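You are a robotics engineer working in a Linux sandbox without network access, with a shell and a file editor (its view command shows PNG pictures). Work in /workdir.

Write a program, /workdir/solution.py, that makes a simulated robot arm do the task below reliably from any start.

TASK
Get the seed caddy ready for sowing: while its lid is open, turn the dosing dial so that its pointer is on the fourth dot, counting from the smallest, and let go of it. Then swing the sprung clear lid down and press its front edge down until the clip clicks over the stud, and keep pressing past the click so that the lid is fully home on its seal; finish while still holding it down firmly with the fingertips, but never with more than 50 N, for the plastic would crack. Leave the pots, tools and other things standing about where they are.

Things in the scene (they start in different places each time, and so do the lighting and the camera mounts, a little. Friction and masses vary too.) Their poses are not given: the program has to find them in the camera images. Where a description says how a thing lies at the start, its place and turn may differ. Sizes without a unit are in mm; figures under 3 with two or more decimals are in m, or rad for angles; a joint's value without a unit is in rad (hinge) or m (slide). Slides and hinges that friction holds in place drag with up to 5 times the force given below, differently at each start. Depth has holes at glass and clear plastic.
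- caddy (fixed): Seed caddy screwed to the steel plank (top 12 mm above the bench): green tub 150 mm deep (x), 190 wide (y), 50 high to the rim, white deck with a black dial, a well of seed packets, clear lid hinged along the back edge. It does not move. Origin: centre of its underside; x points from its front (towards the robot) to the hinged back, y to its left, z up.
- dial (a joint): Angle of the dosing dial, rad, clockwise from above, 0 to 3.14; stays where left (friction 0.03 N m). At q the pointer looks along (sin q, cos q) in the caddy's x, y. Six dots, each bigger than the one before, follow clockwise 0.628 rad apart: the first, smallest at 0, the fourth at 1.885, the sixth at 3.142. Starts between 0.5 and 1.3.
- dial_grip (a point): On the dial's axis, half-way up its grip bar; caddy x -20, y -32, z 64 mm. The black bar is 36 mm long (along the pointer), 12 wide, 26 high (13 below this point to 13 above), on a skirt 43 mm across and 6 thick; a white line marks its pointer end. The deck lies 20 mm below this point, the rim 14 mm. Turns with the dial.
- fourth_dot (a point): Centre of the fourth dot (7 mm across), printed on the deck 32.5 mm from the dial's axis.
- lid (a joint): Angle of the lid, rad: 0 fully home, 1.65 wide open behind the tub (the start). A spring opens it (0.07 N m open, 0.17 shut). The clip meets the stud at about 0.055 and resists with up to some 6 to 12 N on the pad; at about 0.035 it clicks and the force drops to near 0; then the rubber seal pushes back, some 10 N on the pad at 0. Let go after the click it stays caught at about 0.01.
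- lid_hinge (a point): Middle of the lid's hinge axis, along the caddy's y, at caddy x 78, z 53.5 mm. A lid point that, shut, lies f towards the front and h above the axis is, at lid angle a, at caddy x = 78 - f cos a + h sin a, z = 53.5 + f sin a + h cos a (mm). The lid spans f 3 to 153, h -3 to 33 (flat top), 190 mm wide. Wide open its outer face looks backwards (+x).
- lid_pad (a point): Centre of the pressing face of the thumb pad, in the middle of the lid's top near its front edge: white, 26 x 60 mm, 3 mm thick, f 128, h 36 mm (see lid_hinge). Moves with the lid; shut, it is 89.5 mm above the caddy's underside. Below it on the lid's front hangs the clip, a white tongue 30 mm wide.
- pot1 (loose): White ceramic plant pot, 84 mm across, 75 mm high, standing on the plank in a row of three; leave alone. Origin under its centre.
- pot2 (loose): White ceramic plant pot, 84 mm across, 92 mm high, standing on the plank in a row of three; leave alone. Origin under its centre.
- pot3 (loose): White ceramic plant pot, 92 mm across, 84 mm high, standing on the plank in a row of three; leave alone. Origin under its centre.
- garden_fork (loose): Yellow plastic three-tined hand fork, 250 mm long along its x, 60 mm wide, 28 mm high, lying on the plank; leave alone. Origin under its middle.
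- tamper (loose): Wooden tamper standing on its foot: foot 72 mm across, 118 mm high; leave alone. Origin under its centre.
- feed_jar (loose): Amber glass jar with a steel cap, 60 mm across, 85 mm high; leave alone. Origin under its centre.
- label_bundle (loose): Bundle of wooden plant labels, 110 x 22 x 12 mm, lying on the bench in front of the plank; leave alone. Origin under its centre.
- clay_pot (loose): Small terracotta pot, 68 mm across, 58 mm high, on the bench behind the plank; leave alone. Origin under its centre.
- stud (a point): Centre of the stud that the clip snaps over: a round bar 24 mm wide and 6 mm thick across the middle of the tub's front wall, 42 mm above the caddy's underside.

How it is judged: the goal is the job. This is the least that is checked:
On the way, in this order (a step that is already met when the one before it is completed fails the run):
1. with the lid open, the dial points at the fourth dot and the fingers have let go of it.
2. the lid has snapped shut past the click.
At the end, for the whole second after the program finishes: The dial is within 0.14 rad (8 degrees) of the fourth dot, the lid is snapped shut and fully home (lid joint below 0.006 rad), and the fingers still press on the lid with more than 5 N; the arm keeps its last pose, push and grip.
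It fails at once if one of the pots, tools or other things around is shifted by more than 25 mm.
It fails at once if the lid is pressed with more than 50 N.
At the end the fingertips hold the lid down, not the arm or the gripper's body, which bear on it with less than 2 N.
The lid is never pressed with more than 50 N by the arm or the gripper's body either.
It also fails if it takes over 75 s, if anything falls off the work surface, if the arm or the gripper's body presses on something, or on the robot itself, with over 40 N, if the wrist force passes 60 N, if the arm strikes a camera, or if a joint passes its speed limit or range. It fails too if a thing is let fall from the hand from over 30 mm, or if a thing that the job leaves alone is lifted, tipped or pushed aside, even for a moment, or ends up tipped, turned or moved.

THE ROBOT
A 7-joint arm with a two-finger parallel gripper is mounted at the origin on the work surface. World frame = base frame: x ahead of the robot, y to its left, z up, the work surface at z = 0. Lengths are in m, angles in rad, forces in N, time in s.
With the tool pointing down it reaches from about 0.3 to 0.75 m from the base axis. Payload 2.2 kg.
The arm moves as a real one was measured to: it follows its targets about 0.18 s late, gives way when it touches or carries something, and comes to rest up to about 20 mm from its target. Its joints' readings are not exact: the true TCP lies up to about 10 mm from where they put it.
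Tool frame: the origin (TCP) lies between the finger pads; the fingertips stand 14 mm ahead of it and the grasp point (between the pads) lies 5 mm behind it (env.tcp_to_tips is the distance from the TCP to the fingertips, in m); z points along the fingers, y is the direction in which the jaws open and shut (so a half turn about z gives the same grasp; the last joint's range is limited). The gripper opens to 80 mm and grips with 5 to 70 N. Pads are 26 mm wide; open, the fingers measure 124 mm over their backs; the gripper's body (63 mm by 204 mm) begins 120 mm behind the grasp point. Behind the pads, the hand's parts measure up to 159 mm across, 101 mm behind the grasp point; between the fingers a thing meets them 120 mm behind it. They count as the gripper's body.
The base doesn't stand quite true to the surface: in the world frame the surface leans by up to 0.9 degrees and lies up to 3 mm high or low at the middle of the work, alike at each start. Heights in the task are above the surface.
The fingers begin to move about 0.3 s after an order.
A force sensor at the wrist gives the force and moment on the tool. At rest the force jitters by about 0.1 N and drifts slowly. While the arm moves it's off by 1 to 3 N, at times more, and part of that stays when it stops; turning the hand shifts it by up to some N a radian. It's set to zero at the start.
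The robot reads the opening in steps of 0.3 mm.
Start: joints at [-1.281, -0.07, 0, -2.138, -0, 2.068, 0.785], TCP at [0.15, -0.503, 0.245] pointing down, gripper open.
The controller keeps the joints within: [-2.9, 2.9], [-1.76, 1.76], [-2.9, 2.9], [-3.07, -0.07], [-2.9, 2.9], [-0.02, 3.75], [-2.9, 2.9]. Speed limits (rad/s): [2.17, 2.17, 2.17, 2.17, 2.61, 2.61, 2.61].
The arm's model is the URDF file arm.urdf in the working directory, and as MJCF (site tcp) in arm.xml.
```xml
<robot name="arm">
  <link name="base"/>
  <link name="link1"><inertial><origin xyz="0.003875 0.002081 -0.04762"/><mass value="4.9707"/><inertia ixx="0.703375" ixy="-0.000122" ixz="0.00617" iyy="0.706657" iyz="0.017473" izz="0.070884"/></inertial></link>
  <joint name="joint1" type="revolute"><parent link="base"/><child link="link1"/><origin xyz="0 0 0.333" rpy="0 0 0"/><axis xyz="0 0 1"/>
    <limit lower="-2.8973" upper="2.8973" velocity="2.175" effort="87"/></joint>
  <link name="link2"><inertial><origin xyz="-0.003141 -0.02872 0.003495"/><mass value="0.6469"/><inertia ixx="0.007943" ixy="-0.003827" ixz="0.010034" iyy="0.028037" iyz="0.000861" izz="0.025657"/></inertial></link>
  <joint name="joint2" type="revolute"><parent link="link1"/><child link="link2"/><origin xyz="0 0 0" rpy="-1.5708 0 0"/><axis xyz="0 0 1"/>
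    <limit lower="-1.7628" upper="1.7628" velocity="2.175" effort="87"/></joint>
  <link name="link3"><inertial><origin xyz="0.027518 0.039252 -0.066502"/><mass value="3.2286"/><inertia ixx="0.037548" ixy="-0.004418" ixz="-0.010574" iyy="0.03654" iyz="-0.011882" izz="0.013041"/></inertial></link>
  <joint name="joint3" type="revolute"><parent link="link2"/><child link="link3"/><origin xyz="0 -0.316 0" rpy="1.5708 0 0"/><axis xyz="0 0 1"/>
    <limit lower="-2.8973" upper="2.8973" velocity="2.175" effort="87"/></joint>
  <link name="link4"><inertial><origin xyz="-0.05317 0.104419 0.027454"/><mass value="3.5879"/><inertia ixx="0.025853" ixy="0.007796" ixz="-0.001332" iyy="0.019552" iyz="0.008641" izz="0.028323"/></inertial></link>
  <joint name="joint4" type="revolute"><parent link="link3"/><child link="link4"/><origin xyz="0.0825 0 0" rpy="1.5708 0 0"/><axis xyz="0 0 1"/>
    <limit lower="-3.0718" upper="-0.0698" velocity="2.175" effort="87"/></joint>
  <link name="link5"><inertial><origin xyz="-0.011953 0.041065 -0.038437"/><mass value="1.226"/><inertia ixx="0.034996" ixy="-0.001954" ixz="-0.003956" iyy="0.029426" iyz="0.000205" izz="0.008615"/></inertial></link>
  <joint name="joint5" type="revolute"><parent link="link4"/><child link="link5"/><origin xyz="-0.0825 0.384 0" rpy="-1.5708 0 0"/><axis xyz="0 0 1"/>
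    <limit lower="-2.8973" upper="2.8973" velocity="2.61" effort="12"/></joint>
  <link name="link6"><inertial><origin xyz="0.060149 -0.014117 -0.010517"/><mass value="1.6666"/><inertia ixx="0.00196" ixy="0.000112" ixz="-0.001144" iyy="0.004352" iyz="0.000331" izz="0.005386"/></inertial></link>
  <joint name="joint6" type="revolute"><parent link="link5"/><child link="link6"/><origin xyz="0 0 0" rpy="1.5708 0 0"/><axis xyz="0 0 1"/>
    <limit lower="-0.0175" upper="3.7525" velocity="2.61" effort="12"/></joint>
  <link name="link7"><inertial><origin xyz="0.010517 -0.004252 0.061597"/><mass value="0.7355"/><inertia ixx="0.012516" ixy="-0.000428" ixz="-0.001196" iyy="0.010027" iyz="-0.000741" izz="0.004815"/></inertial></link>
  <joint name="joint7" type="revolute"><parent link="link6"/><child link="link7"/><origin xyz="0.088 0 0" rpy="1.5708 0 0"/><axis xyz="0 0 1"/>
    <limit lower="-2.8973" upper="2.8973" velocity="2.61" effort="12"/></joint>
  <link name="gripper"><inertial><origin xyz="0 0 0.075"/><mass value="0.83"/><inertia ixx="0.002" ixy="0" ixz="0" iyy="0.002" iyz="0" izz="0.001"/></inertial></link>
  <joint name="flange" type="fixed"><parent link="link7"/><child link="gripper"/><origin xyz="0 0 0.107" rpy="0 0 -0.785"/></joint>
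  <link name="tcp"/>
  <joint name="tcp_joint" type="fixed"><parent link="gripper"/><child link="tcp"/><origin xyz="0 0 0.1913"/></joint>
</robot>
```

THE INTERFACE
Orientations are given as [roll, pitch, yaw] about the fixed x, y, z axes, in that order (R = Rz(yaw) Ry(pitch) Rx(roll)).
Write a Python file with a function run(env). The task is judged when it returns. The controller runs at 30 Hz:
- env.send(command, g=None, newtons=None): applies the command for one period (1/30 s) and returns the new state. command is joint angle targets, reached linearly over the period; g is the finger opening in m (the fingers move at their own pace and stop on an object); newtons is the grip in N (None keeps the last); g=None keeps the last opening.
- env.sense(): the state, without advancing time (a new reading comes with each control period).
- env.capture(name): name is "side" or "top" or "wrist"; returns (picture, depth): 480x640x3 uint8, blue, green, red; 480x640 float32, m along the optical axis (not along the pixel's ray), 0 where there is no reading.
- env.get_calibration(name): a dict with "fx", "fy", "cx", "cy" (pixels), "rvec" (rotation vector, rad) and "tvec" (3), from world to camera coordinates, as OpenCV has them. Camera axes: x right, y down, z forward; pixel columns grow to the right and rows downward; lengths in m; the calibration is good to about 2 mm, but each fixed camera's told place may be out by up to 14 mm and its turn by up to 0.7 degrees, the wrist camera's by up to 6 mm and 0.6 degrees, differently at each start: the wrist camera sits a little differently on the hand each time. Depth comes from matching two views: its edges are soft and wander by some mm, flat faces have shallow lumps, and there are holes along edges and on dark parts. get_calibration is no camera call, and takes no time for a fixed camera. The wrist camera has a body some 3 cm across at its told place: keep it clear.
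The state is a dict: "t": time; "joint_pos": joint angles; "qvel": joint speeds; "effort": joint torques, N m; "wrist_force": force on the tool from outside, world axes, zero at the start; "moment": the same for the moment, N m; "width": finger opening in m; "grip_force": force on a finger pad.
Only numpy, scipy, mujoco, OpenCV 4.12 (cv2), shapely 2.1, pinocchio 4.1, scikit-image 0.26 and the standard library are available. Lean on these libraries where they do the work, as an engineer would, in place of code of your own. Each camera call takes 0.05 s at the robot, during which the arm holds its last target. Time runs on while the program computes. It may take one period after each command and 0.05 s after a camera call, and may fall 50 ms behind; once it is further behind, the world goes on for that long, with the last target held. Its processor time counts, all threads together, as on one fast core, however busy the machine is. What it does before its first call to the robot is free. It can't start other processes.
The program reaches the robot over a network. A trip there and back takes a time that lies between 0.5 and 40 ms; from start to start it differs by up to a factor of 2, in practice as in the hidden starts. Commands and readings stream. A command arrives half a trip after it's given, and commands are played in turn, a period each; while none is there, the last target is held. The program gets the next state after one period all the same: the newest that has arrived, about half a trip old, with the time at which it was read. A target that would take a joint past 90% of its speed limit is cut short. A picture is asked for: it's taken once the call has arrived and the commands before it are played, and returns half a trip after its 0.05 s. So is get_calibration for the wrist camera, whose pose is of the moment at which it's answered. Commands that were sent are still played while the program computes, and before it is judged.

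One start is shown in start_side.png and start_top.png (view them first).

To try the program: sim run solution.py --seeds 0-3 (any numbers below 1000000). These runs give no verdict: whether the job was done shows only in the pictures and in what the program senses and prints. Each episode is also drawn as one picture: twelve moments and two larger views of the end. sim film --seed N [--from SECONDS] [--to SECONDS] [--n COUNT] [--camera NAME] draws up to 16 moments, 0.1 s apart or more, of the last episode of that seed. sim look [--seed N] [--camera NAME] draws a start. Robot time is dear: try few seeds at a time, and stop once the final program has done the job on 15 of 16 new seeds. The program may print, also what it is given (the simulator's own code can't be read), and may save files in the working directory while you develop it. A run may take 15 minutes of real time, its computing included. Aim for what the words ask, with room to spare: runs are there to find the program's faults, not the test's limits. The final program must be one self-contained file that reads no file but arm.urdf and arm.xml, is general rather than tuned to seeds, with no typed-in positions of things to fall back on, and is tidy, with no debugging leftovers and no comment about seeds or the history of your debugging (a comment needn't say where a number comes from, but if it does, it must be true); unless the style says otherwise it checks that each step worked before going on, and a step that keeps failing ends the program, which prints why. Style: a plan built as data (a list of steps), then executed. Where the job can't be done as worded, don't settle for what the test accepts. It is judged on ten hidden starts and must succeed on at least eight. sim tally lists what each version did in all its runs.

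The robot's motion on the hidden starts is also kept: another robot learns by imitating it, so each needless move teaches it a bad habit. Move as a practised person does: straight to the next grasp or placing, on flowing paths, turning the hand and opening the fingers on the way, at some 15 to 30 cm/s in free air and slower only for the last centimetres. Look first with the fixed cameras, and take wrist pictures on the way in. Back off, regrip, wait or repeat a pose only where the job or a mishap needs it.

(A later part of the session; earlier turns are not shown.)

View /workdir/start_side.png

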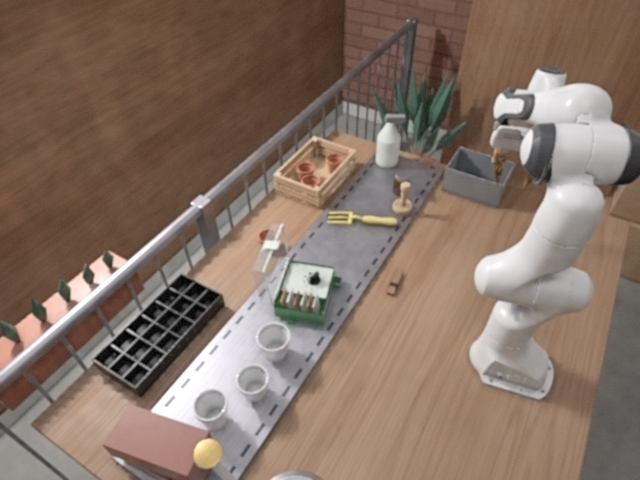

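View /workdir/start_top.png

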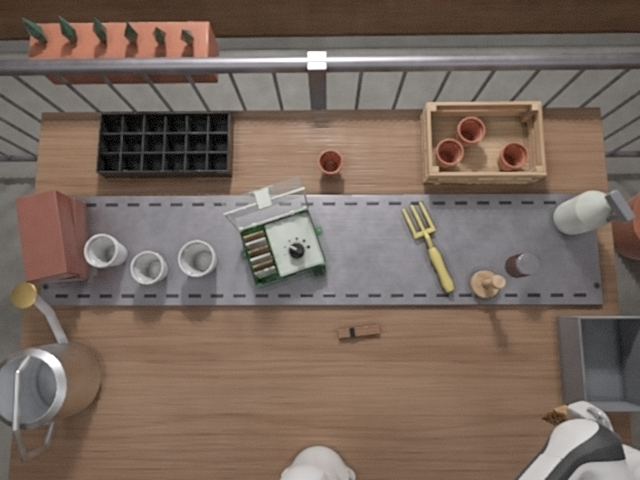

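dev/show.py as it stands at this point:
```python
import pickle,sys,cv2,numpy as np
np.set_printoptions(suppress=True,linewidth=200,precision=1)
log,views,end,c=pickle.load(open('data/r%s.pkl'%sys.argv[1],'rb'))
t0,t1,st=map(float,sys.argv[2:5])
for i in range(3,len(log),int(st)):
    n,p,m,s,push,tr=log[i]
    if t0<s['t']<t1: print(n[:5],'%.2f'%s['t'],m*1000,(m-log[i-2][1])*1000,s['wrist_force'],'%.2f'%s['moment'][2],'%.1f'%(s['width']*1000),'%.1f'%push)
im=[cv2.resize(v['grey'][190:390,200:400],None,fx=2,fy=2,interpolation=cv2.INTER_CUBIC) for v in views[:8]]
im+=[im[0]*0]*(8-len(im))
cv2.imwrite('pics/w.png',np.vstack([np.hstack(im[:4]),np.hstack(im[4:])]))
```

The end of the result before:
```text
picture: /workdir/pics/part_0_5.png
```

```bash
cd /workdir; cat >> solution.py <<'E'
    print(f"Done: pointer {job.caddy.dial_angle - DIAL_GOAL:+.3f} rad from the fourth dot, lid pressed "
          f"{(job.touch_z - job.arm.measured_pose()[2]) * 1000:.1f} mm beyond where the clip met the "
          f"stud and held with {job.arm.force()[2] - job.rest_force:.0f} N")
E
cat solution.py dev/tail.py > dev/t.py; sim run dev/t.py --seeds 0,2,4
cp dev/t.py dev/t2.py; cat >> dev/t2.py <<'E'
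def short_turn(job):
    job.caddy.yaw+=0.2; job.turn_dial(); job.caddy.yaw-=0.2
PLAN[4]=PLAN[4]._replace(action=short_turn)
E
sim run dev/t2.py --seeds 6
```

View /workdir/pics/part_0_5.png

```text
seed 0: ran (16.71 s)
  peaks (forces smoothed over 0.04 s; joint_speed as a share of its limit): {'wrist_N': 22.94, 'joint_speed': 0.53}
  printed:
      read [580.7  12.   60.2] -0.475 dial 1.15
      read [581.1  11.7  60.2] -0.474 dial 1.878
    Done: pointer -0.007 rad from the fourth dot, lid pressed 7.7 mm beyond where the clip met the stud and held with 22 N
    id 28263 Fz after [22.7 23. ] gap [-2.7 -1.2 -2.1 -0.7 -7.7]
    clip 9.7 drop 5.7 travel 7.7 rest 0.9
    peakF {'approach_dial': 5.0, 'grip_dial': 2.5, 'turn_dial': 4.8, 'let_go': 1.5, 'swing_lid': 4.3, 'press_lid': 22.3}
seed 2: ran (16.56 s)
  peaks (forces smoothed over 0.04 s; joint_speed as a share of its limit): {'wrist_N': 22.36, 'joint_speed': 0.63}
  printed:
      read [501.9 -76.1  58.9] -0.29 dial 0.983
      read [502.2 -74.6  59. ] -0.289 dial 1.886
    Done: pointer +0.001 rad from the fourth dot, lid pressed 7.9 mm beyond where the clip met the stud and held with 22 N
    id 5263 Fz after [22.1 22.5] gap [-2.3 -0.7 -1.6 -0.  -7.1]
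    clip 10.1 drop 5.9 travel 7.9 rest 0.4
    peakF {'approach_dial': 3.3, 'grip_dial': 9.3, 'turn_dial': 5.5, 'let_go': 3.8, 'swing_lid': 3.0, 'press_lid': 21.2}
seed 4: ran (17.04 s)
  peaks (forces smoothed over 0.04 s; joint_speed as a share of its limit): {'wrist_N': 22.94, 'joint_speed': 0.61}
  printed:
      read [550.9  56.2  57.8] -0.332 dial 0.995
      read [551.5  57.1  58.4] -0.336 dial 1.889
    Done: pointer +0.004 rad from the fourth dot, lid pressed 7.7 mm beyond where the clip met the stud and held with 22 N
    id 12484 Fz after [22.9 23.4] gap [-2.1 -1.5 -1.   1.3 -6.1]
    clip 9.3 drop 6.2 travel 7.7 rest 0.9
    peakF {'approach_dial': 3.6, 'grip_dial': 2.5, 'turn_dial': 6.2, 'let_go': 1.9, 'swing_lid': 3.0, 'press_lid': 22.3}
seed 0 drawn, picture: /workdir/pics/film_17_0.png
seed 2 drawn, picture: /workdir/pics/film_17_2.png
seed 4 drawn, picture: /workdir/pics/film_17_4.png
3 run
seed 6: ran (21.3 s)
  peaks (forces smoothed over 0.04 s; joint_speed as a share of its limit): {'wrist_N': 22.84, 'joint_speed': 0.6}
  printed:
      read [542.   10.7  58.6] 0.181 dial 1.294
      read [543.   12.6  59.1] 0.179 dial 1.684
    Could not confirm the dial's setting: the pointer came to rest 0.20 rad from the dot
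      read [542.6  11.8  59.3] 0.179 dial 1.683
      read [543.   12.7  59.1] 0.18 dial 1.881
    Done: pointer -0.004 rad from the fourth dot, lid pressed 7.6 mm beyond where the clip met the stud and held with 22 N
    id 50897 Fz after [22.6 23.2] gap [-2.7  1.8 -1.9 -0.2 -9.8]
    clip 8.2 drop 4.7 travel 7.6 rest 1.0
    peakF {'approach_dial': 3.7, 'grip_dial': 7.3, 'short_turn': 1.8, 'let_go': 5.0, 'check_dial': 2.6, 'swing_lid': 3.1, 'press_lid': 21.9}
seed 6 drawn, picture: /workdir/pics/film_18_6.png
1 run
```

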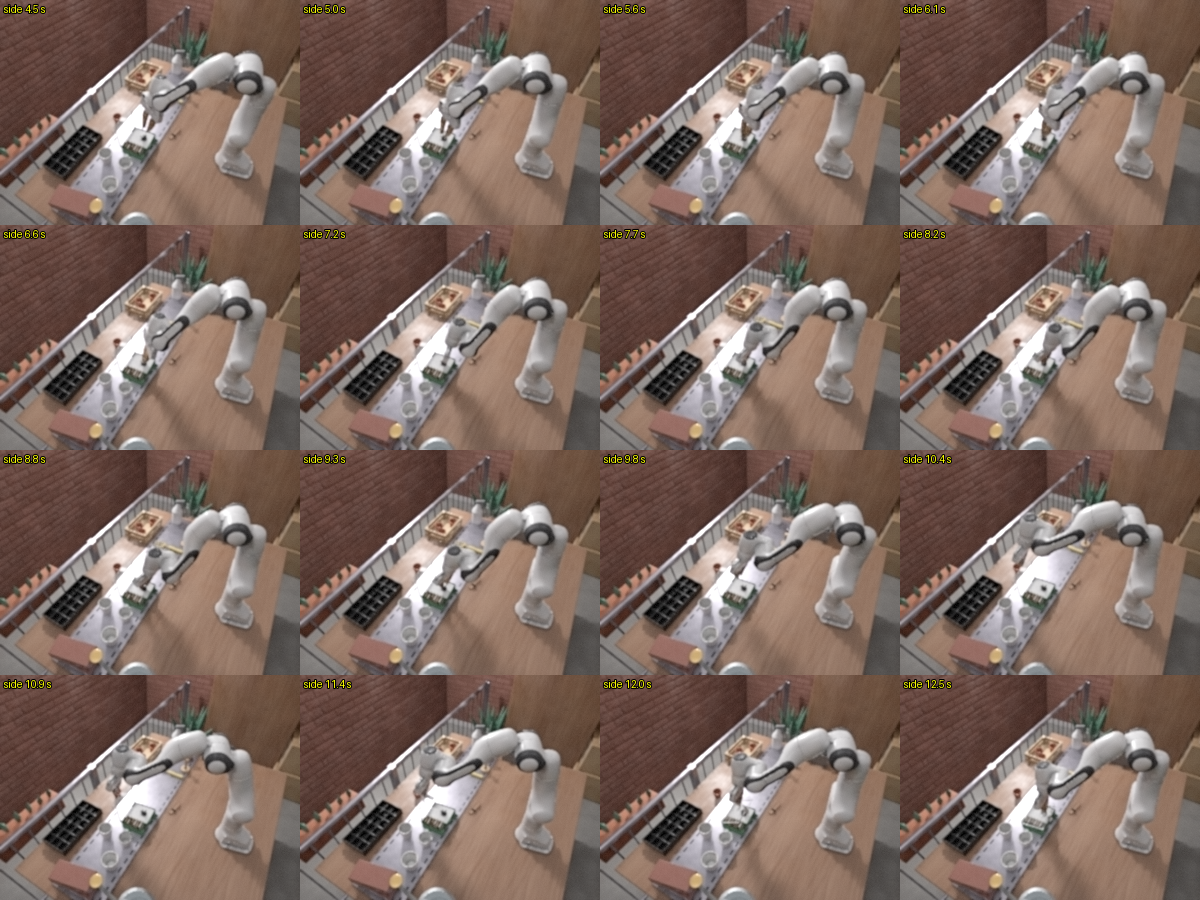

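```bash
cd /workdir; python3 dev/show.py 5263 4.3 5.3 1 | cut -c1-140; sed '/^log,_=/,$d' dev/loc.py > dev/sw.py; cat >> dev/sw.py <<'E'
import itertools
S.deck_covered=lambda *a:True
lim=np.array([2.17]*4+[2.61]*3)
for x,y,yaw in itertools.product((.47,.62),(-.17,.2),(-.55,.55)):
    j=S.Job(Env(.09));j.caddy=S.Caddy(np.r_[x,y,.058],yaw,.5);j.dial_error=lambda:0;j.wrist_view=lambda:0
    E=[];st=j.arm.step
    def f(*a,**k): st(*a,**k);E.append(np.r_[j.arm.state['joint_pos'],abs(j.arm.state['qvel'])/lim,np.linalg.norm(j.arm.tracking_error()[:3])*1000])
    j.arm.step=f
    j.approach_dial();j.arm.move([(j.caddy.dial_pose(0.03), 0.15), (j.caddy.dial_pose(), 0.07)]);j.turn_dial();j.swing_lid();E=np.array(E)
    print(x,y,yaw,'speed %.2f'%E[:,7:14].max(),E[:,7:14].max(1).argmax(),'err %.1f'%E[:,14].max(),E[:,:7].min(0),E[:,:7].max(0))
E
python3 dev/sw.py
```

```text
grip_ 4.31 [498.  -76.6 101.4 296.5 270.7] [-1.1  0.7  2.5 -1.4  0.7] [-0.2  0.8  0.3] -0.00 42.0 0.0
grip_ 4.34 [498.6 -76.4  99.3 296.1 270.7] [-1.   0.6  2.5 -1.9  0.7] [0.1 0.9 0.3] -0.01 42.0 0.0
grip_ 4.38 [499.3 -76.3  97.2 295.8 270.8] [-0.9  0.5  2.4 -2.2  0.8] [-1.1  0.8  0.3] 0.00 42.0 0.0
grip_ 4.41 [500.  -76.1  95.2 295.6 270.8] [-0.7  0.5  2.1 -2.4  0.8] [-0.9  0.8  0.1] 0.00 42.0 0.0
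grip_ 4.44 [500.6 -76.   93.3 295.5 270.7] [-0.5  0.4  1.7 -2.5  0.7] [-0.2  1.  -0.2] -0.02 42.0 0.0
grip_ 4.47 [501.1 -76.   91.6 295.3 270.5] [-0.3  0.4  1.1 -2.7  0.5] [-0.8  1.6  0.3] -0.01 42.0 0.0
grip_ 4.51 [501.5 -76.   90.2 295.1 270.2] [-0.2  0.2  0.5 -2.9  0.2] [-1.1  1.5  0.3] -0.01 42.0 0.0
grip_ 4.54 [501.6 -76.1  89.2 294.7 269.7] [-0.2  0.1 -0.1 -3.3 -0.3] [-0.6  0.7 -0. ] -0.01 42.0 0.0
grip_ 4.58 [501.6 -76.2  88.5 294.4 269.2] [-0.2 -0.1 -0.5 -3.6 -0.8] [-0.   1.1  0.2] -0.03 42.0 0.0
grip_ 4.61 [501.5 -76.2  88.2 294.3 268.7] [-0.4 -0.1 -0.8 -3.7 -1.3] [-0.6  0.8 -0.1] 0.00 42.0 0.0
grip_ 4.64 [501.5 -76.2  88.1 294.3 268.6] [-0.4 -0.1 -0.8 -3.7 -1.4] [-0.4  0.7  0.8] -0.02 42.0 0.0
grip_ 4.67 [501.5 -76.2  88.2 294.3 268.6] [-0.4 -0.1 -0.8 -3.7 -1.4] [-0.3  0.9  0.5] -0.01 42.0 0.0
grip_ 4.71 [501.5 -76.2  88.2 294.3 268.6] [-0.4 -0.1 -0.8 -3.7 -1.4] [-0.3  0.6  0.6] -0.01 40.8 0.0
grip_ 4.74 [501.5 -76.2  88.2 294.3 268.6] [-0.4 -0.1 -0.8 -3.7 -1.4] [-0.2  0.8  0.2] -0.00 38.6 0.0
grip_ 4.78 [501.5 -76.2  88.2 294.3 268.6] [-0.4 -0.1 -0.8 -3.7 -1.4] [0.3 0.7 0.2] -0.01 35.7 0.0
grip_ 4.81 [501.5 -76.2  88.2 294.3 268.6] [-0.4 -0.1 -0.8 -3.7 -1.4] [-0.1  1.2  0. ] -0.01 32.9 0.0
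grip_ 4.84 [501.5 -76.2  88.2 294.3 268.6] [-0.4 -0.1 -0.8 -3.7 -1.4] [-0.1  1.1  0.2] -0.01 29.7 0.0
grip_ 4.88 [501.5 -76.2  88.2 294.3 268.6] [-0.4 -0.1 -0.8 -3.7 -1.4] [0.1 0.6 0.3] -0.01 26.2 0.0
grip_ 4.91 [501.5 -76.2  88.2 294.3 268.6] [-0.4 -0.1 -0.8 -3.7 -1.4] [-0.2  0.9  0.2] -0.01 23.1 0.0
grip_ 4.94 [501.5 -76.2  88.2 294.3 268.6] [-0.4 -0.1 -0.8 -3.7 -1.4] [-0.1  0.7  0.4] -0.01 19.6 0.0
grip_ 4.97 [501.5 -76.2  88.2 294.3 268.6] [-0.4 -0.1 -0.8 -3.7 -1.4] [-0.4  0.7  0.2] -0.01 16.4 0.0
grip_ 5.01 [501.4 -75.9  88.1 294.7 268.3] [-0.4  0.2 -0.9 -3.3 -1.7] [-2.8  7.8  2.7] 0.66 13.0 0.0
grip_ 5.04 [501.3 -74.3  87.9 297.4 267.3] [-0.6  1.8 -1.1 -0.6 -2.7] [-6.7 -5.7  2.8] -0.41 9.8 0.0
grip_ 5.08 [501.2 -74.7  87.9 296.7 267.3] [-0.7  1.4 -1.  -1.2 -2.7] [-1.   5.9  2.4] 0.54 9.8 0.0
turn_ 5.11 [501.3 -74.6  87.9 297.1 267.4] [-0.6  1.5 -1.  -0.9 -2.6] [-3.5 -0.1  2.1] 0.08 9.8 0.0
turn_ 5.14 [501.3 -74.6  87.9 297.  267.4] [-0.6  1.5 -1.  -1.  -2.6] [-3.2  1.   2.5] 0.17 9.8 0.0
turn_ 5.17 [501.3 -74.6  87.9 297.  267.4] [-0.6  1.5 -1.  -1.  -2.6] [-3.1  1.9  2.3] 0.24 9.8 0.0
turn_ 5.21 [501.3 -74.6  87.9 297.  267.4] [-0.6  1.5 -1.  -0.8 -2.6] [-3.2  1.2  2.3] 0.22 9.8 0.0
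turn_ 5.24 [501.3 -74.6  87.9 297.  267.4] [-0.6  1.5 -1.  -0.3 -2.6] [-3.3  1.2  1.9] 0.16 9.8 0.0
turn_ 5.28 [501.3 -74.6  87.9 297.  267.4] [-0.6  1.5 -1.   1.1 -2.6] [-3.2  1.1  2.1] 0.19 9.8 0.0
0.47 -0.17 -0.55 speed 0.62 168 err 4.6 [-1.3 -0.4  0.  -2.6 -0.4  2.1 -0.6] [-0.3  0.2  0.1 -1.9  0.5  2.9  1.7]
0.47 -0.17 0.55 speed 0.44 34 err 4.8 [-1.3 -0.3  0.  -2.6  0.   2.1 -1.5] [-0.2  0.2  0.1 -2.1  0.5  2.8  0.8]
0.47 0.2 -0.55 speed 0.63 172 err 5.4 [-1.3 -0.8  0.  -2.9 -0.5  2.1  0.5] [ 0.3  0.2  0.2 -1.9  0.2  2.9  2.6]
0.47 0.2 0.55 speed 0.62 219 err 6.5 [-1.3 -0.7  0.  -2.8 -0.2  2.1 -0.9] [ 0.4  0.2  0.1 -1.9  0.5  2.9  1.1]
0.62 -0.17 -0.55 speed 0.54 255 err 5.0 [-1.3 -0.2 -0.1 -2.4 -0.3  2.1 -0.3] [-0.2  0.7  0.1 -1.1  0.3  2.8  1.7]
0.62 -0.17 0.55 speed 0.37 203 err 5.2 [-1.3 -0.2  0.  -2.3  0.   1.9 -1.3] [-0.2  0.5  0.1 -1.5  0.3  2.7  0.8]
0.62 0.2 -0.55 speed 0.49 179 err 4.7 [-1.3 -0.5  0.  -2.7 -0.4  2.   0.5] [ 0.3  0.7  0.2 -1.1  0.1  2.7  2.3]
0.62 0.2 0.55 speed 0.53 288 err 4.7 [-1.3 -0.5  0.  -2.6 -0.1  2.1 -0.8] [ 0.4  0.7  0.1 -1.2  0.3  2.7  0.9]
```

```bash
cd /workdir; sed -n '/^# -* moving/,$p' solution.py; sim run solution.py --seeds 100-107
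```

```text
# ---------------------------------------------------------------- moving

def timed_path(poses, speeds, acceleration=0.6):
    """One pose per period along a smooth curve through `poses`, from rest to rest.

    speeds[i] limits the leg that ends at poses[i + 1].
    """
    poses = np.array(poses)
    legs = np.linalg.norm(np.diff(poses, axis=0) * np.repeat([1, METRES_PER_RADIAN], [3, 2]), axis=1)
    knots = np.r_[0, np.cumsum(legs + 1e-6)]
    places, step = np.linspace(0, knots[-1], 300, retstep=True)
    limits = np.array(speeds)[np.searchsorted(knots[1:-1], places)]
    limits[[0, -1]] = 0
    speed = np.sqrt(np.min(limits ** 2 + 2 * acceleration * abs(places - places[:, None]), axis=1))
    times = np.r_[0, np.cumsum(2 * step / (speed[1:] + speed[:-1]))]
    ticks = np.arange(-4 * DT, times[-1] + 5 * DT, DT)
    path = PchipInterpolator(knots, poses)(np.interp(ticks, times, places))
    return ndimage.gaussian_filter1d(path, 2.5, axis=0, mode="nearest", radius=4)


class Arm:
    """Follows hand poses, making up for the servo's lag, friction and sag."""

    def __init__(self, env):
        self.model = mujoco.MjModel.from_xml_path("arm.xml")
        self.data = mujoco.MjData(self.model)
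        self.env = env
        self.state = env.sense()
        self.joints = np.array(self.state["joint_pos"])
        self.pose = self.measured_pose()
        self.recent = deque([self.pose] * SERVO_DELAY, maxlen=SERVO_DELAY)
        self.rates = np.zeros(7)
        self.trim = np.zeros(6)
        self.forces = deque([self.state["wrist_force"]], maxlen=3)
        self.widths = deque(maxlen=2)

    def kinematics(self, joints):
        self.data.qpos[:] = joints
        mujoco.mj_kinematics(self.model, self.data)
        mujoco.mj_comPos(self.model, self.data)
        tcp = self.data.site("tcp")
        return tcp.xmat.reshape(3, 3).copy(), tcp.xpos.copy()

    def jacobians(self, joints):
        """Of the TCP and of the flange."""
        self.kinematics(joints)
        tcp, flange = np.zeros((2, 6, 7))
        mujoco.mj_jacSite(self.model, self.data, tcp[:3], tcp[3:], self.model.site("tcp").id)
        mujoco.mj_jacBody(self.model, self.data, flange[:3], flange[3:], self.model.body("gripper").id)
        return tcp, flange

    def inertia_torques(self, accelerations):
        """At the joint angles last given to kinematics()."""
        torques = np.zeros(7)
        mujoco.mj_fwdPosition(self.model, self.data)
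        mujoco.mj_mulM(self.model, self.data, torques, accelerations)
        return torques

    def pose_error(self, pose, joints):
        rotation, position = self.kinematics(joints)
        turn = Rotation.from_matrix(hand_rotation(*pose[3:]) @ rotation.T)
        return np.r_[pose[:3] - position, turn.as_rotvec()]

    def measured_pose(self):
        rotation, position = self.kinematics(self.state["joint_pos"])
        return np.r_[position, np.arctan2(rotation[1, 0], rotation[0, 0]), np.arcsin(rotation[2, 0])]

    def force(self):
        return np.mean(self.forces, axis=0)

    def solve(self, pose):
        """Joint angles for a pose close to the last one."""
        joints = self.joints
        low, high = self.model.jnt_range.T
        for _ in range(2):
            jacobian = self.jacobians(joints)[0] * [1, 1, 0.4, 1, 1, 1, 1]  # keeps the elbow up
            change = jacobian.T @ np.linalg.solve(jacobian @ jacobian.T + 1e-4 * np.eye(6),
                                                  self.pose_error(pose, joints))
            change[2] *= 0.4
            joints = np.clip(joints + change, low + 0.1, high - 0.1)
        return joints

    def tracking_error(self):
        """Error from the pose now due, less what a slightly different delay would explain."""
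        older, newer = (self.pose_error(self.recent[i], self.state["joint_pos"]) for i in (0, 1))
        stride = newer - older
        weighted = stride * np.repeat([1, METRES_PER_RADIAN ** 2], 3)
        return older + stride * np.clip(-older @ weighted / (stride @ weighted + 1e-12), -0.3, 1.1)

    def step(self, pose, opening=None, trimmed=FREE, push=0.0):
        """One period towards `pose`, with the target offset so as to push down with `push` N."""
        error = self.tracking_error()
        limit = np.repeat([0.03, 0.15], 3)
        self.trim = np.clip(self.trim + TRIM_RATE * DT * trimmed * error, -limit, limit)
        joints = self.solve(pose)
        rates = (joints - self.joints) / DT
        tcp, flange = self.jacobians(joints)
        stiffness = np.diag(JOINT_STIFFNESS) + flange.T * FLANGE_STIFFNESS @ flange
        damping = np.diag(JOINT_DAMPING) + flange.T * FLANGE_DAMPING @ flange
        torques = (self.inertia_torques((rates - self.rates) / DT) + damping @ rates
                   + JOINT_FRICTION * np.tanh(rates / 0.03) - push * tcp[2])
        target = joints + np.linalg.solve(stiffness, torques) + np.linalg.pinv(tcp) @ self.trim
        self.state = self.env.send(target, opening, GRIP_FORCE)
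        self.joints, self.rates, self.pose = joints, rates, pose
        self.recent.append(pose)
        self.forces.append(self.state["wrist_force"])
        self.widths.append(self.state["width"])

    def move(self, legs, opening=None, opening_after=0.0, trimmed=FREE):
        """Flow through the (pose, speed) legs; gives up on running into something.

        The fingers get their order once the hand is `opening_after` from where it set out.
        """
        poses, speeds = zip(*legs)
        path = timed_path([self.pose, *poses], speeds)
        rest = self.force()
        for pose in [*path, *[path[-1]] * SERVO_DELAY]:
            away = np.linalg.norm(pose[:3] - path[0, :3]) >= opening_after
            self.step(pose, opening if away else None, trimmed)
            bump = np.linalg.norm(self.force() - rest)
            require(bump < BUMP_FORCE, f"the hand met {bump:.0f} N on its way")

    def set_fingers(self, opening):
        """Order an opening and wait until the fingers are nearly there or hold something."""
        for _ in range(round(2 / DT)):
            self.step(self.pose, opening, GRIPPING)
            remaining = self.state["width"] - opening
            holding = remaining > 0 and self.state["grip_force"] > GRIP_FORCE / 2
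            if abs(remaining) < 0.008 or (holding and np.ptp(self.widths) < 0.0005):
                return


# ---------------------------------------------------------------- the job

class Job:
    """The steps of the plan and what they know about the scene."""

    def __init__(self, env):
        self.env = env
        self.arm = Arm(env)
        self.caddy = None
        self.lens = None
        self.mount = None  # the wrist camera's pose in the tool frame
        self.hold_force = HOLD_FORCE
        self.push = 0.0
        self.rest_force = 0.0  # upward force reading with the lid ajar
        self.touch_z = None  # the TCP's height when the clip first resisted

    def wrist_view(self):
        shot = self.env.capture("wrist")
        state = self.env.sense()
        rotation, position = self.arm.kinematics(state["joint_pos"] - 0.05 * state["qvel"])
        return View(shot, self.lens, rotation @ self.mount[0], position + rotation @ self.mount[1])

    def dial_error(self):
        self.caddy = read_dial(self.wrist_view(), self.caddy)
        return DIAL_GOAL - self.caddy.dial_angle

    def locate_caddy(self):
        calibration = self.env.get_calibration("top")
        self.caddy = find_caddy(View(self.env.capture("top"), calibration, *camera_pose(calibration)))

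    def calibrate_wrist_camera(self):
        self.lens = self.env.get_calibration("wrist")
        hand, tcp = self.arm.kinematics(self.env.sense()["joint_pos"])
        rotation, position = camera_pose(self.lens)
        view = View(self.env.capture("wrist"), self.lens, hand.T @ rotation, hand.T @ (position - tcp))
        self.mount = view.rotation, view.position - mount_error(view, self.env.tcp_to_tips)

    def approach_dial(self):
        start, goal = self.arm.pose, self.caddy.dial_pose(VIEW_DISTANCE)
        if np.linalg.norm(goal[:2] - start[:2]) > 0.2:
            over = start + 0.75 * (goal - start)
            over[2] = max(goal[2] + 0.05, over[2])
            legs = [(over, 0.3), (goal, 0.25)]
        else:
            legs = [(np.r_[start[:2], goal[2], start[3:]], 0.15), (goal, 0.1)]
        self.arm.move(legs, OPENING)
        self.dial_error()

    def grip_dial(self):
        grasp = self.caddy.dial_pose()
        # The fingers are slow to start, so they get their order just before the hand arrives.
        almost_there = np.linalg.norm(grasp[:3] - self.arm.pose[:3]) - 0.004
        self.arm.move([(self.caddy.dial_pose(0.03), 0.15), (grasp, 0.07)], 0.0, almost_there)
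        self.arm.set_fingers(0.0)
        width = self.arm.state["width"]
        require(abs(width - BAR_WIDTH) < 0.005, f"the fingers stopped at {width * 1000:.0f} mm")

    def turn_dial(self):
        """The gripped bar lines up with the pads, so the hand's heading is the pointer's."""
        goal = self.arm.pose.copy()
        goal[3] = self.caddy.yaw + np.pi / 2 - DIAL_GOAL
        self.arm.move([(goal, 0.12)], trimmed=GRIPPING)
        for _ in range(round(1.5 / DT)):
            error = self.arm.measured_pose()[3] - goal[3]
            if abs(error) < DIAL_AIM:
                break
            self.arm.step(goal, trimmed=GRIPPING)
        require(abs(error) < DIAL_TOLERANCE, f"the hand stopped {error:.2f} rad from the dot")

    def let_go(self):
        self.arm.set_fingers(OPENING)
        require(self.arm.state["width"] > 2 * BAR_WIDTH, "the fingers did not open")

    def check_dial(self):
        error = self.dial_error()
        require(abs(error) < DIAL_TOLERANCE, f"the pointer came to rest {error:.2f} rad from the dot")

    def correct_dial(self):
        if abs(DIAL_GOAL - self.caddy.dial_angle) > DIAL_TOLERANCE / 2:
            self.grip_dial()
            self.turn_dial()
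            self.let_go()

    def rise_above_lid(self):
        pose = self.arm.pose.copy()
        pose[2] = self.caddy.to_world(lid_point(LID_LENGTH, 0, LID_OPEN))[2] + 0.045
        self.arm.move([(pose, 0.15)])

    def swing_lid(self):
        """Over the lid's upper edge, down behind it and round the hinge, in one movement."""
        caddy = self.caddy
        arc = [caddy.lid_pose(angle, self.env.tcp_to_tips)
               for angle in np.linspace(LID_OPEN, LID_AJAR, 14)]
        near = lid_point(LID_LENGTH, LID_BOTTOM, LID_OPEN)
        far = lid_point(LID_LENGTH, LID_TOP, LID_OPEN)
        self.arm.move([(self.arm.pose + [0, 0, 0.04, 0, 0], 0.15),
                       (caddy.pose(near + [-0.065, -0.015, 0.005], -0.1), 0.25),
                       (caddy.pose(near + [-0.015, -0.004, 0.043]), 0.25),
                       (caddy.pose(far + [0.012, 0, 0.043]), 0.2),
                       (caddy.pose(far + [0.034, 0, 0.015]), 0.15),
                       *[(pose, 0.12) for pose in arc[:2]],
                       *[(pose, 0.18) for pose in arc[2:-1]],
                       (arc[-1], 0.08)], opening=0.0, opening_after=0.03)
        require(deck_covered(self.wrist_view(), caddy), "the lid did not come down with the fingers")
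        self.rest_force = self.arm.force()[2]

    def press_lid(self):
        """Lean on the pad ever harder, through the click, up to the holding force."""
        arm = self.arm
        home_z = self.caddy.lid_pose(0.0, self.env.tcp_to_tips)[2]
        steady = 0.0
        for _ in range(round(6 / DT)):
            force, z = arm.force()[2] - self.rest_force, arm.measured_pose()[2]
            require(z > home_z - 0.015, "the lid is not under the fingertips")
            if self.touch_z is None and force > TOUCH_FORCE:
                self.touch_z = z
            steady = steady + DT if abs(force - self.hold_force) < 2 else 0.0
            if steady > 0.2:
                require(self.touch_z - z > CLICK_TRAVEL, "the clip has not gone over the stud")
                return
            self.push = min(self.push + DT * np.clip(3 * (self.hold_force - force), -40, 14), 42)
            arm.step(arm.pose, trimmed=SINKING if self.touch_z is None else PRESSING, push=self.push)
        raise StepFailed(f"the force on the lid did not settle ({force:.0f} N)")

    def raise_hold_force(self):
        self.hold_force += 4


Step = namedtuple("Step", "name action recovery")

# A step that fails is tried again after its recovery actions, ATTEMPTS times in all.
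ATTEMPTS = 3
LOOK_AGAIN = (Job.let_go, Job.approach_dial)
PLAN = [
    Step("find the caddy", Job.locate_caddy, ()),
    Step("calibrate the wrist camera on the fingers", Job.calibrate_wrist_camera, ()),
    Step("approach the dial and read it", Job.approach_dial, ()),
    Step("grip the dial", Job.grip_dial, LOOK_AGAIN),
    Step("turn the dial to the fourth dot", Job.turn_dial, (*LOOK_AGAIN, Job.grip_dial)),
    Step("let go of the dial", Job.let_go, ()),
    Step("confirm the dial's setting", Job.check_dial, (*LOOK_AGAIN, Job.correct_dial)),
    Step("swing the lid down", Job.swing_lid, (Job.rise_above_lid,)),
    Step("press the lid home and hold it", Job.press_lid, (Job.raise_hold_force,)),
]


def carry_out(job, step):
    for attempt in range(ATTEMPTS):
        try:
            for action in step.recovery if attempt else ():
                action(job)
            step.action(job)
            return True
        except StepFailed as reason:
            print(f"Could not {step.name}: {reason}")
    return False


def run(env):
    cv2.setNumThreads(1)
    job = Job(env)
    for step in PLAN:
        if not carry_out(job, step):
            print(f"Stopping: failed {ATTEMPTS} times to {step.name}")
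            return
    print(f"Done: pointer {job.caddy.dial_angle - DIAL_GOAL:+.3f} rad from the fourth dot, lid pressed "
          f"{(job.touch_z - job.arm.measured_pose()[2]) * 1000:.1f} mm beyond where the clip met the "
          f"stud and held with {job.arm.force()[2] - job.rest_force:.0f} N")
seed 100: ran (1.57 s)
  peaks (forces smoothed over 0.04 s; joint_speed as a share of its limit): {'wrist_N': 0.05, 'joint_speed': 0.0}
  printed:
    Could not find the caddy: no open green caddy in the top picture
    Could not find the caddy: no open green caddy in the top picture
    Could not find the caddy: no open green caddy in the top picture
    Stopping: failed 3 times to find the caddy
seed 101: ran (16.16 s)
  peaks (forces smoothed over 0.04 s; joint_speed as a share of its limit): {'wrist_N': 22.77, 'joint_speed': 0.46}
  printed:
    Done: pointer -0.021 rad from the fourth dot, lid pressed 7.7 mm beyond where the clip met the stud and held with 22 N
seed 102: ran (15.62 s)
  peaks (forces smoothed over 0.04 s; joint_speed as a share of its limit): {'wrist_N': 22.3, 'joint_speed': 0.64}
  printed:
    Done: pointer -0.009 rad from the fourth dot, lid pressed 7.7 mm beyond where the clip met the stud and held with 22 N
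seed 103: ran (15.59 s)
  peaks (forces smoothed over 0.04 s; joint_speed as a share of its limit): {'wrist_N': 22.33, 'joint_speed': 0.5}
  printed:
    Done: pointer -0.009 rad from the fourth dot, lid pressed 7.8 mm beyond where the clip met the stud and held with 22 N
seed 104: ran (16.17 s)
  peaks (forces smoothed over 0.04 s; joint_speed as a share of its limit): {'wrist_N': 22.06, 'joint_speed': 0.61}
  printed:
    Done: pointer -0.006 rad from the fourth dot, lid pressed 7.7 mm beyond where the clip met the stud and held with 22 N
seed 105: ran (16.19 s)
  peaks (forces smoothed over 0.04 s; joint_speed as a share of its limit): {'wrist_N': 22.58, 'joint_speed': 0.61}
  printed:
    Done: pointer -0.001 rad from the fourth dot, lid pressed 7.8 mm beyond where the clip met the stud and held with 22 N
seed 106: ran (15.2 s)
  peaks (forces smoothed over 0.04 s; joint_speed as a share of its limit): {'wrist_N': 22.27, 'joint_speed': 0.46}
  printed:
    Done: pointer -0.022 rad from the fourth dot, lid pressed 7.8 mm beyond where the clip met the stud and held with 22 N
seed 107: ran (15.8 s)
  peaks (forces smoothed over 0.04 s; joint_speed as a share of its limit): {'wrist_N': 22.73, 'joint_speed': 0.57}
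  printed:
    Done: pointer -0.001 rad from the fourth dot, lid pressed 7.8 mm beyond where the clip met the stud and held with 22 N
seed 101 drawn, picture: /workdir/pics/film_26_101.png
seed 102 drawn, picture: /workdir/pics/film_26_102.png
seed 103 drawn, picture: /workdir/pics/film_26_103.png
seed 104 drawn, picture: /workdir/pics/film_26_104.png
seed 105 drawn, picture: /workdir/pics/film_26_105.png
seed 106 drawn, picture: /workdir/pics/film_26_106.png
seed 107 drawn, picture: /workdir/pics/film_26_107.png
8 run
```

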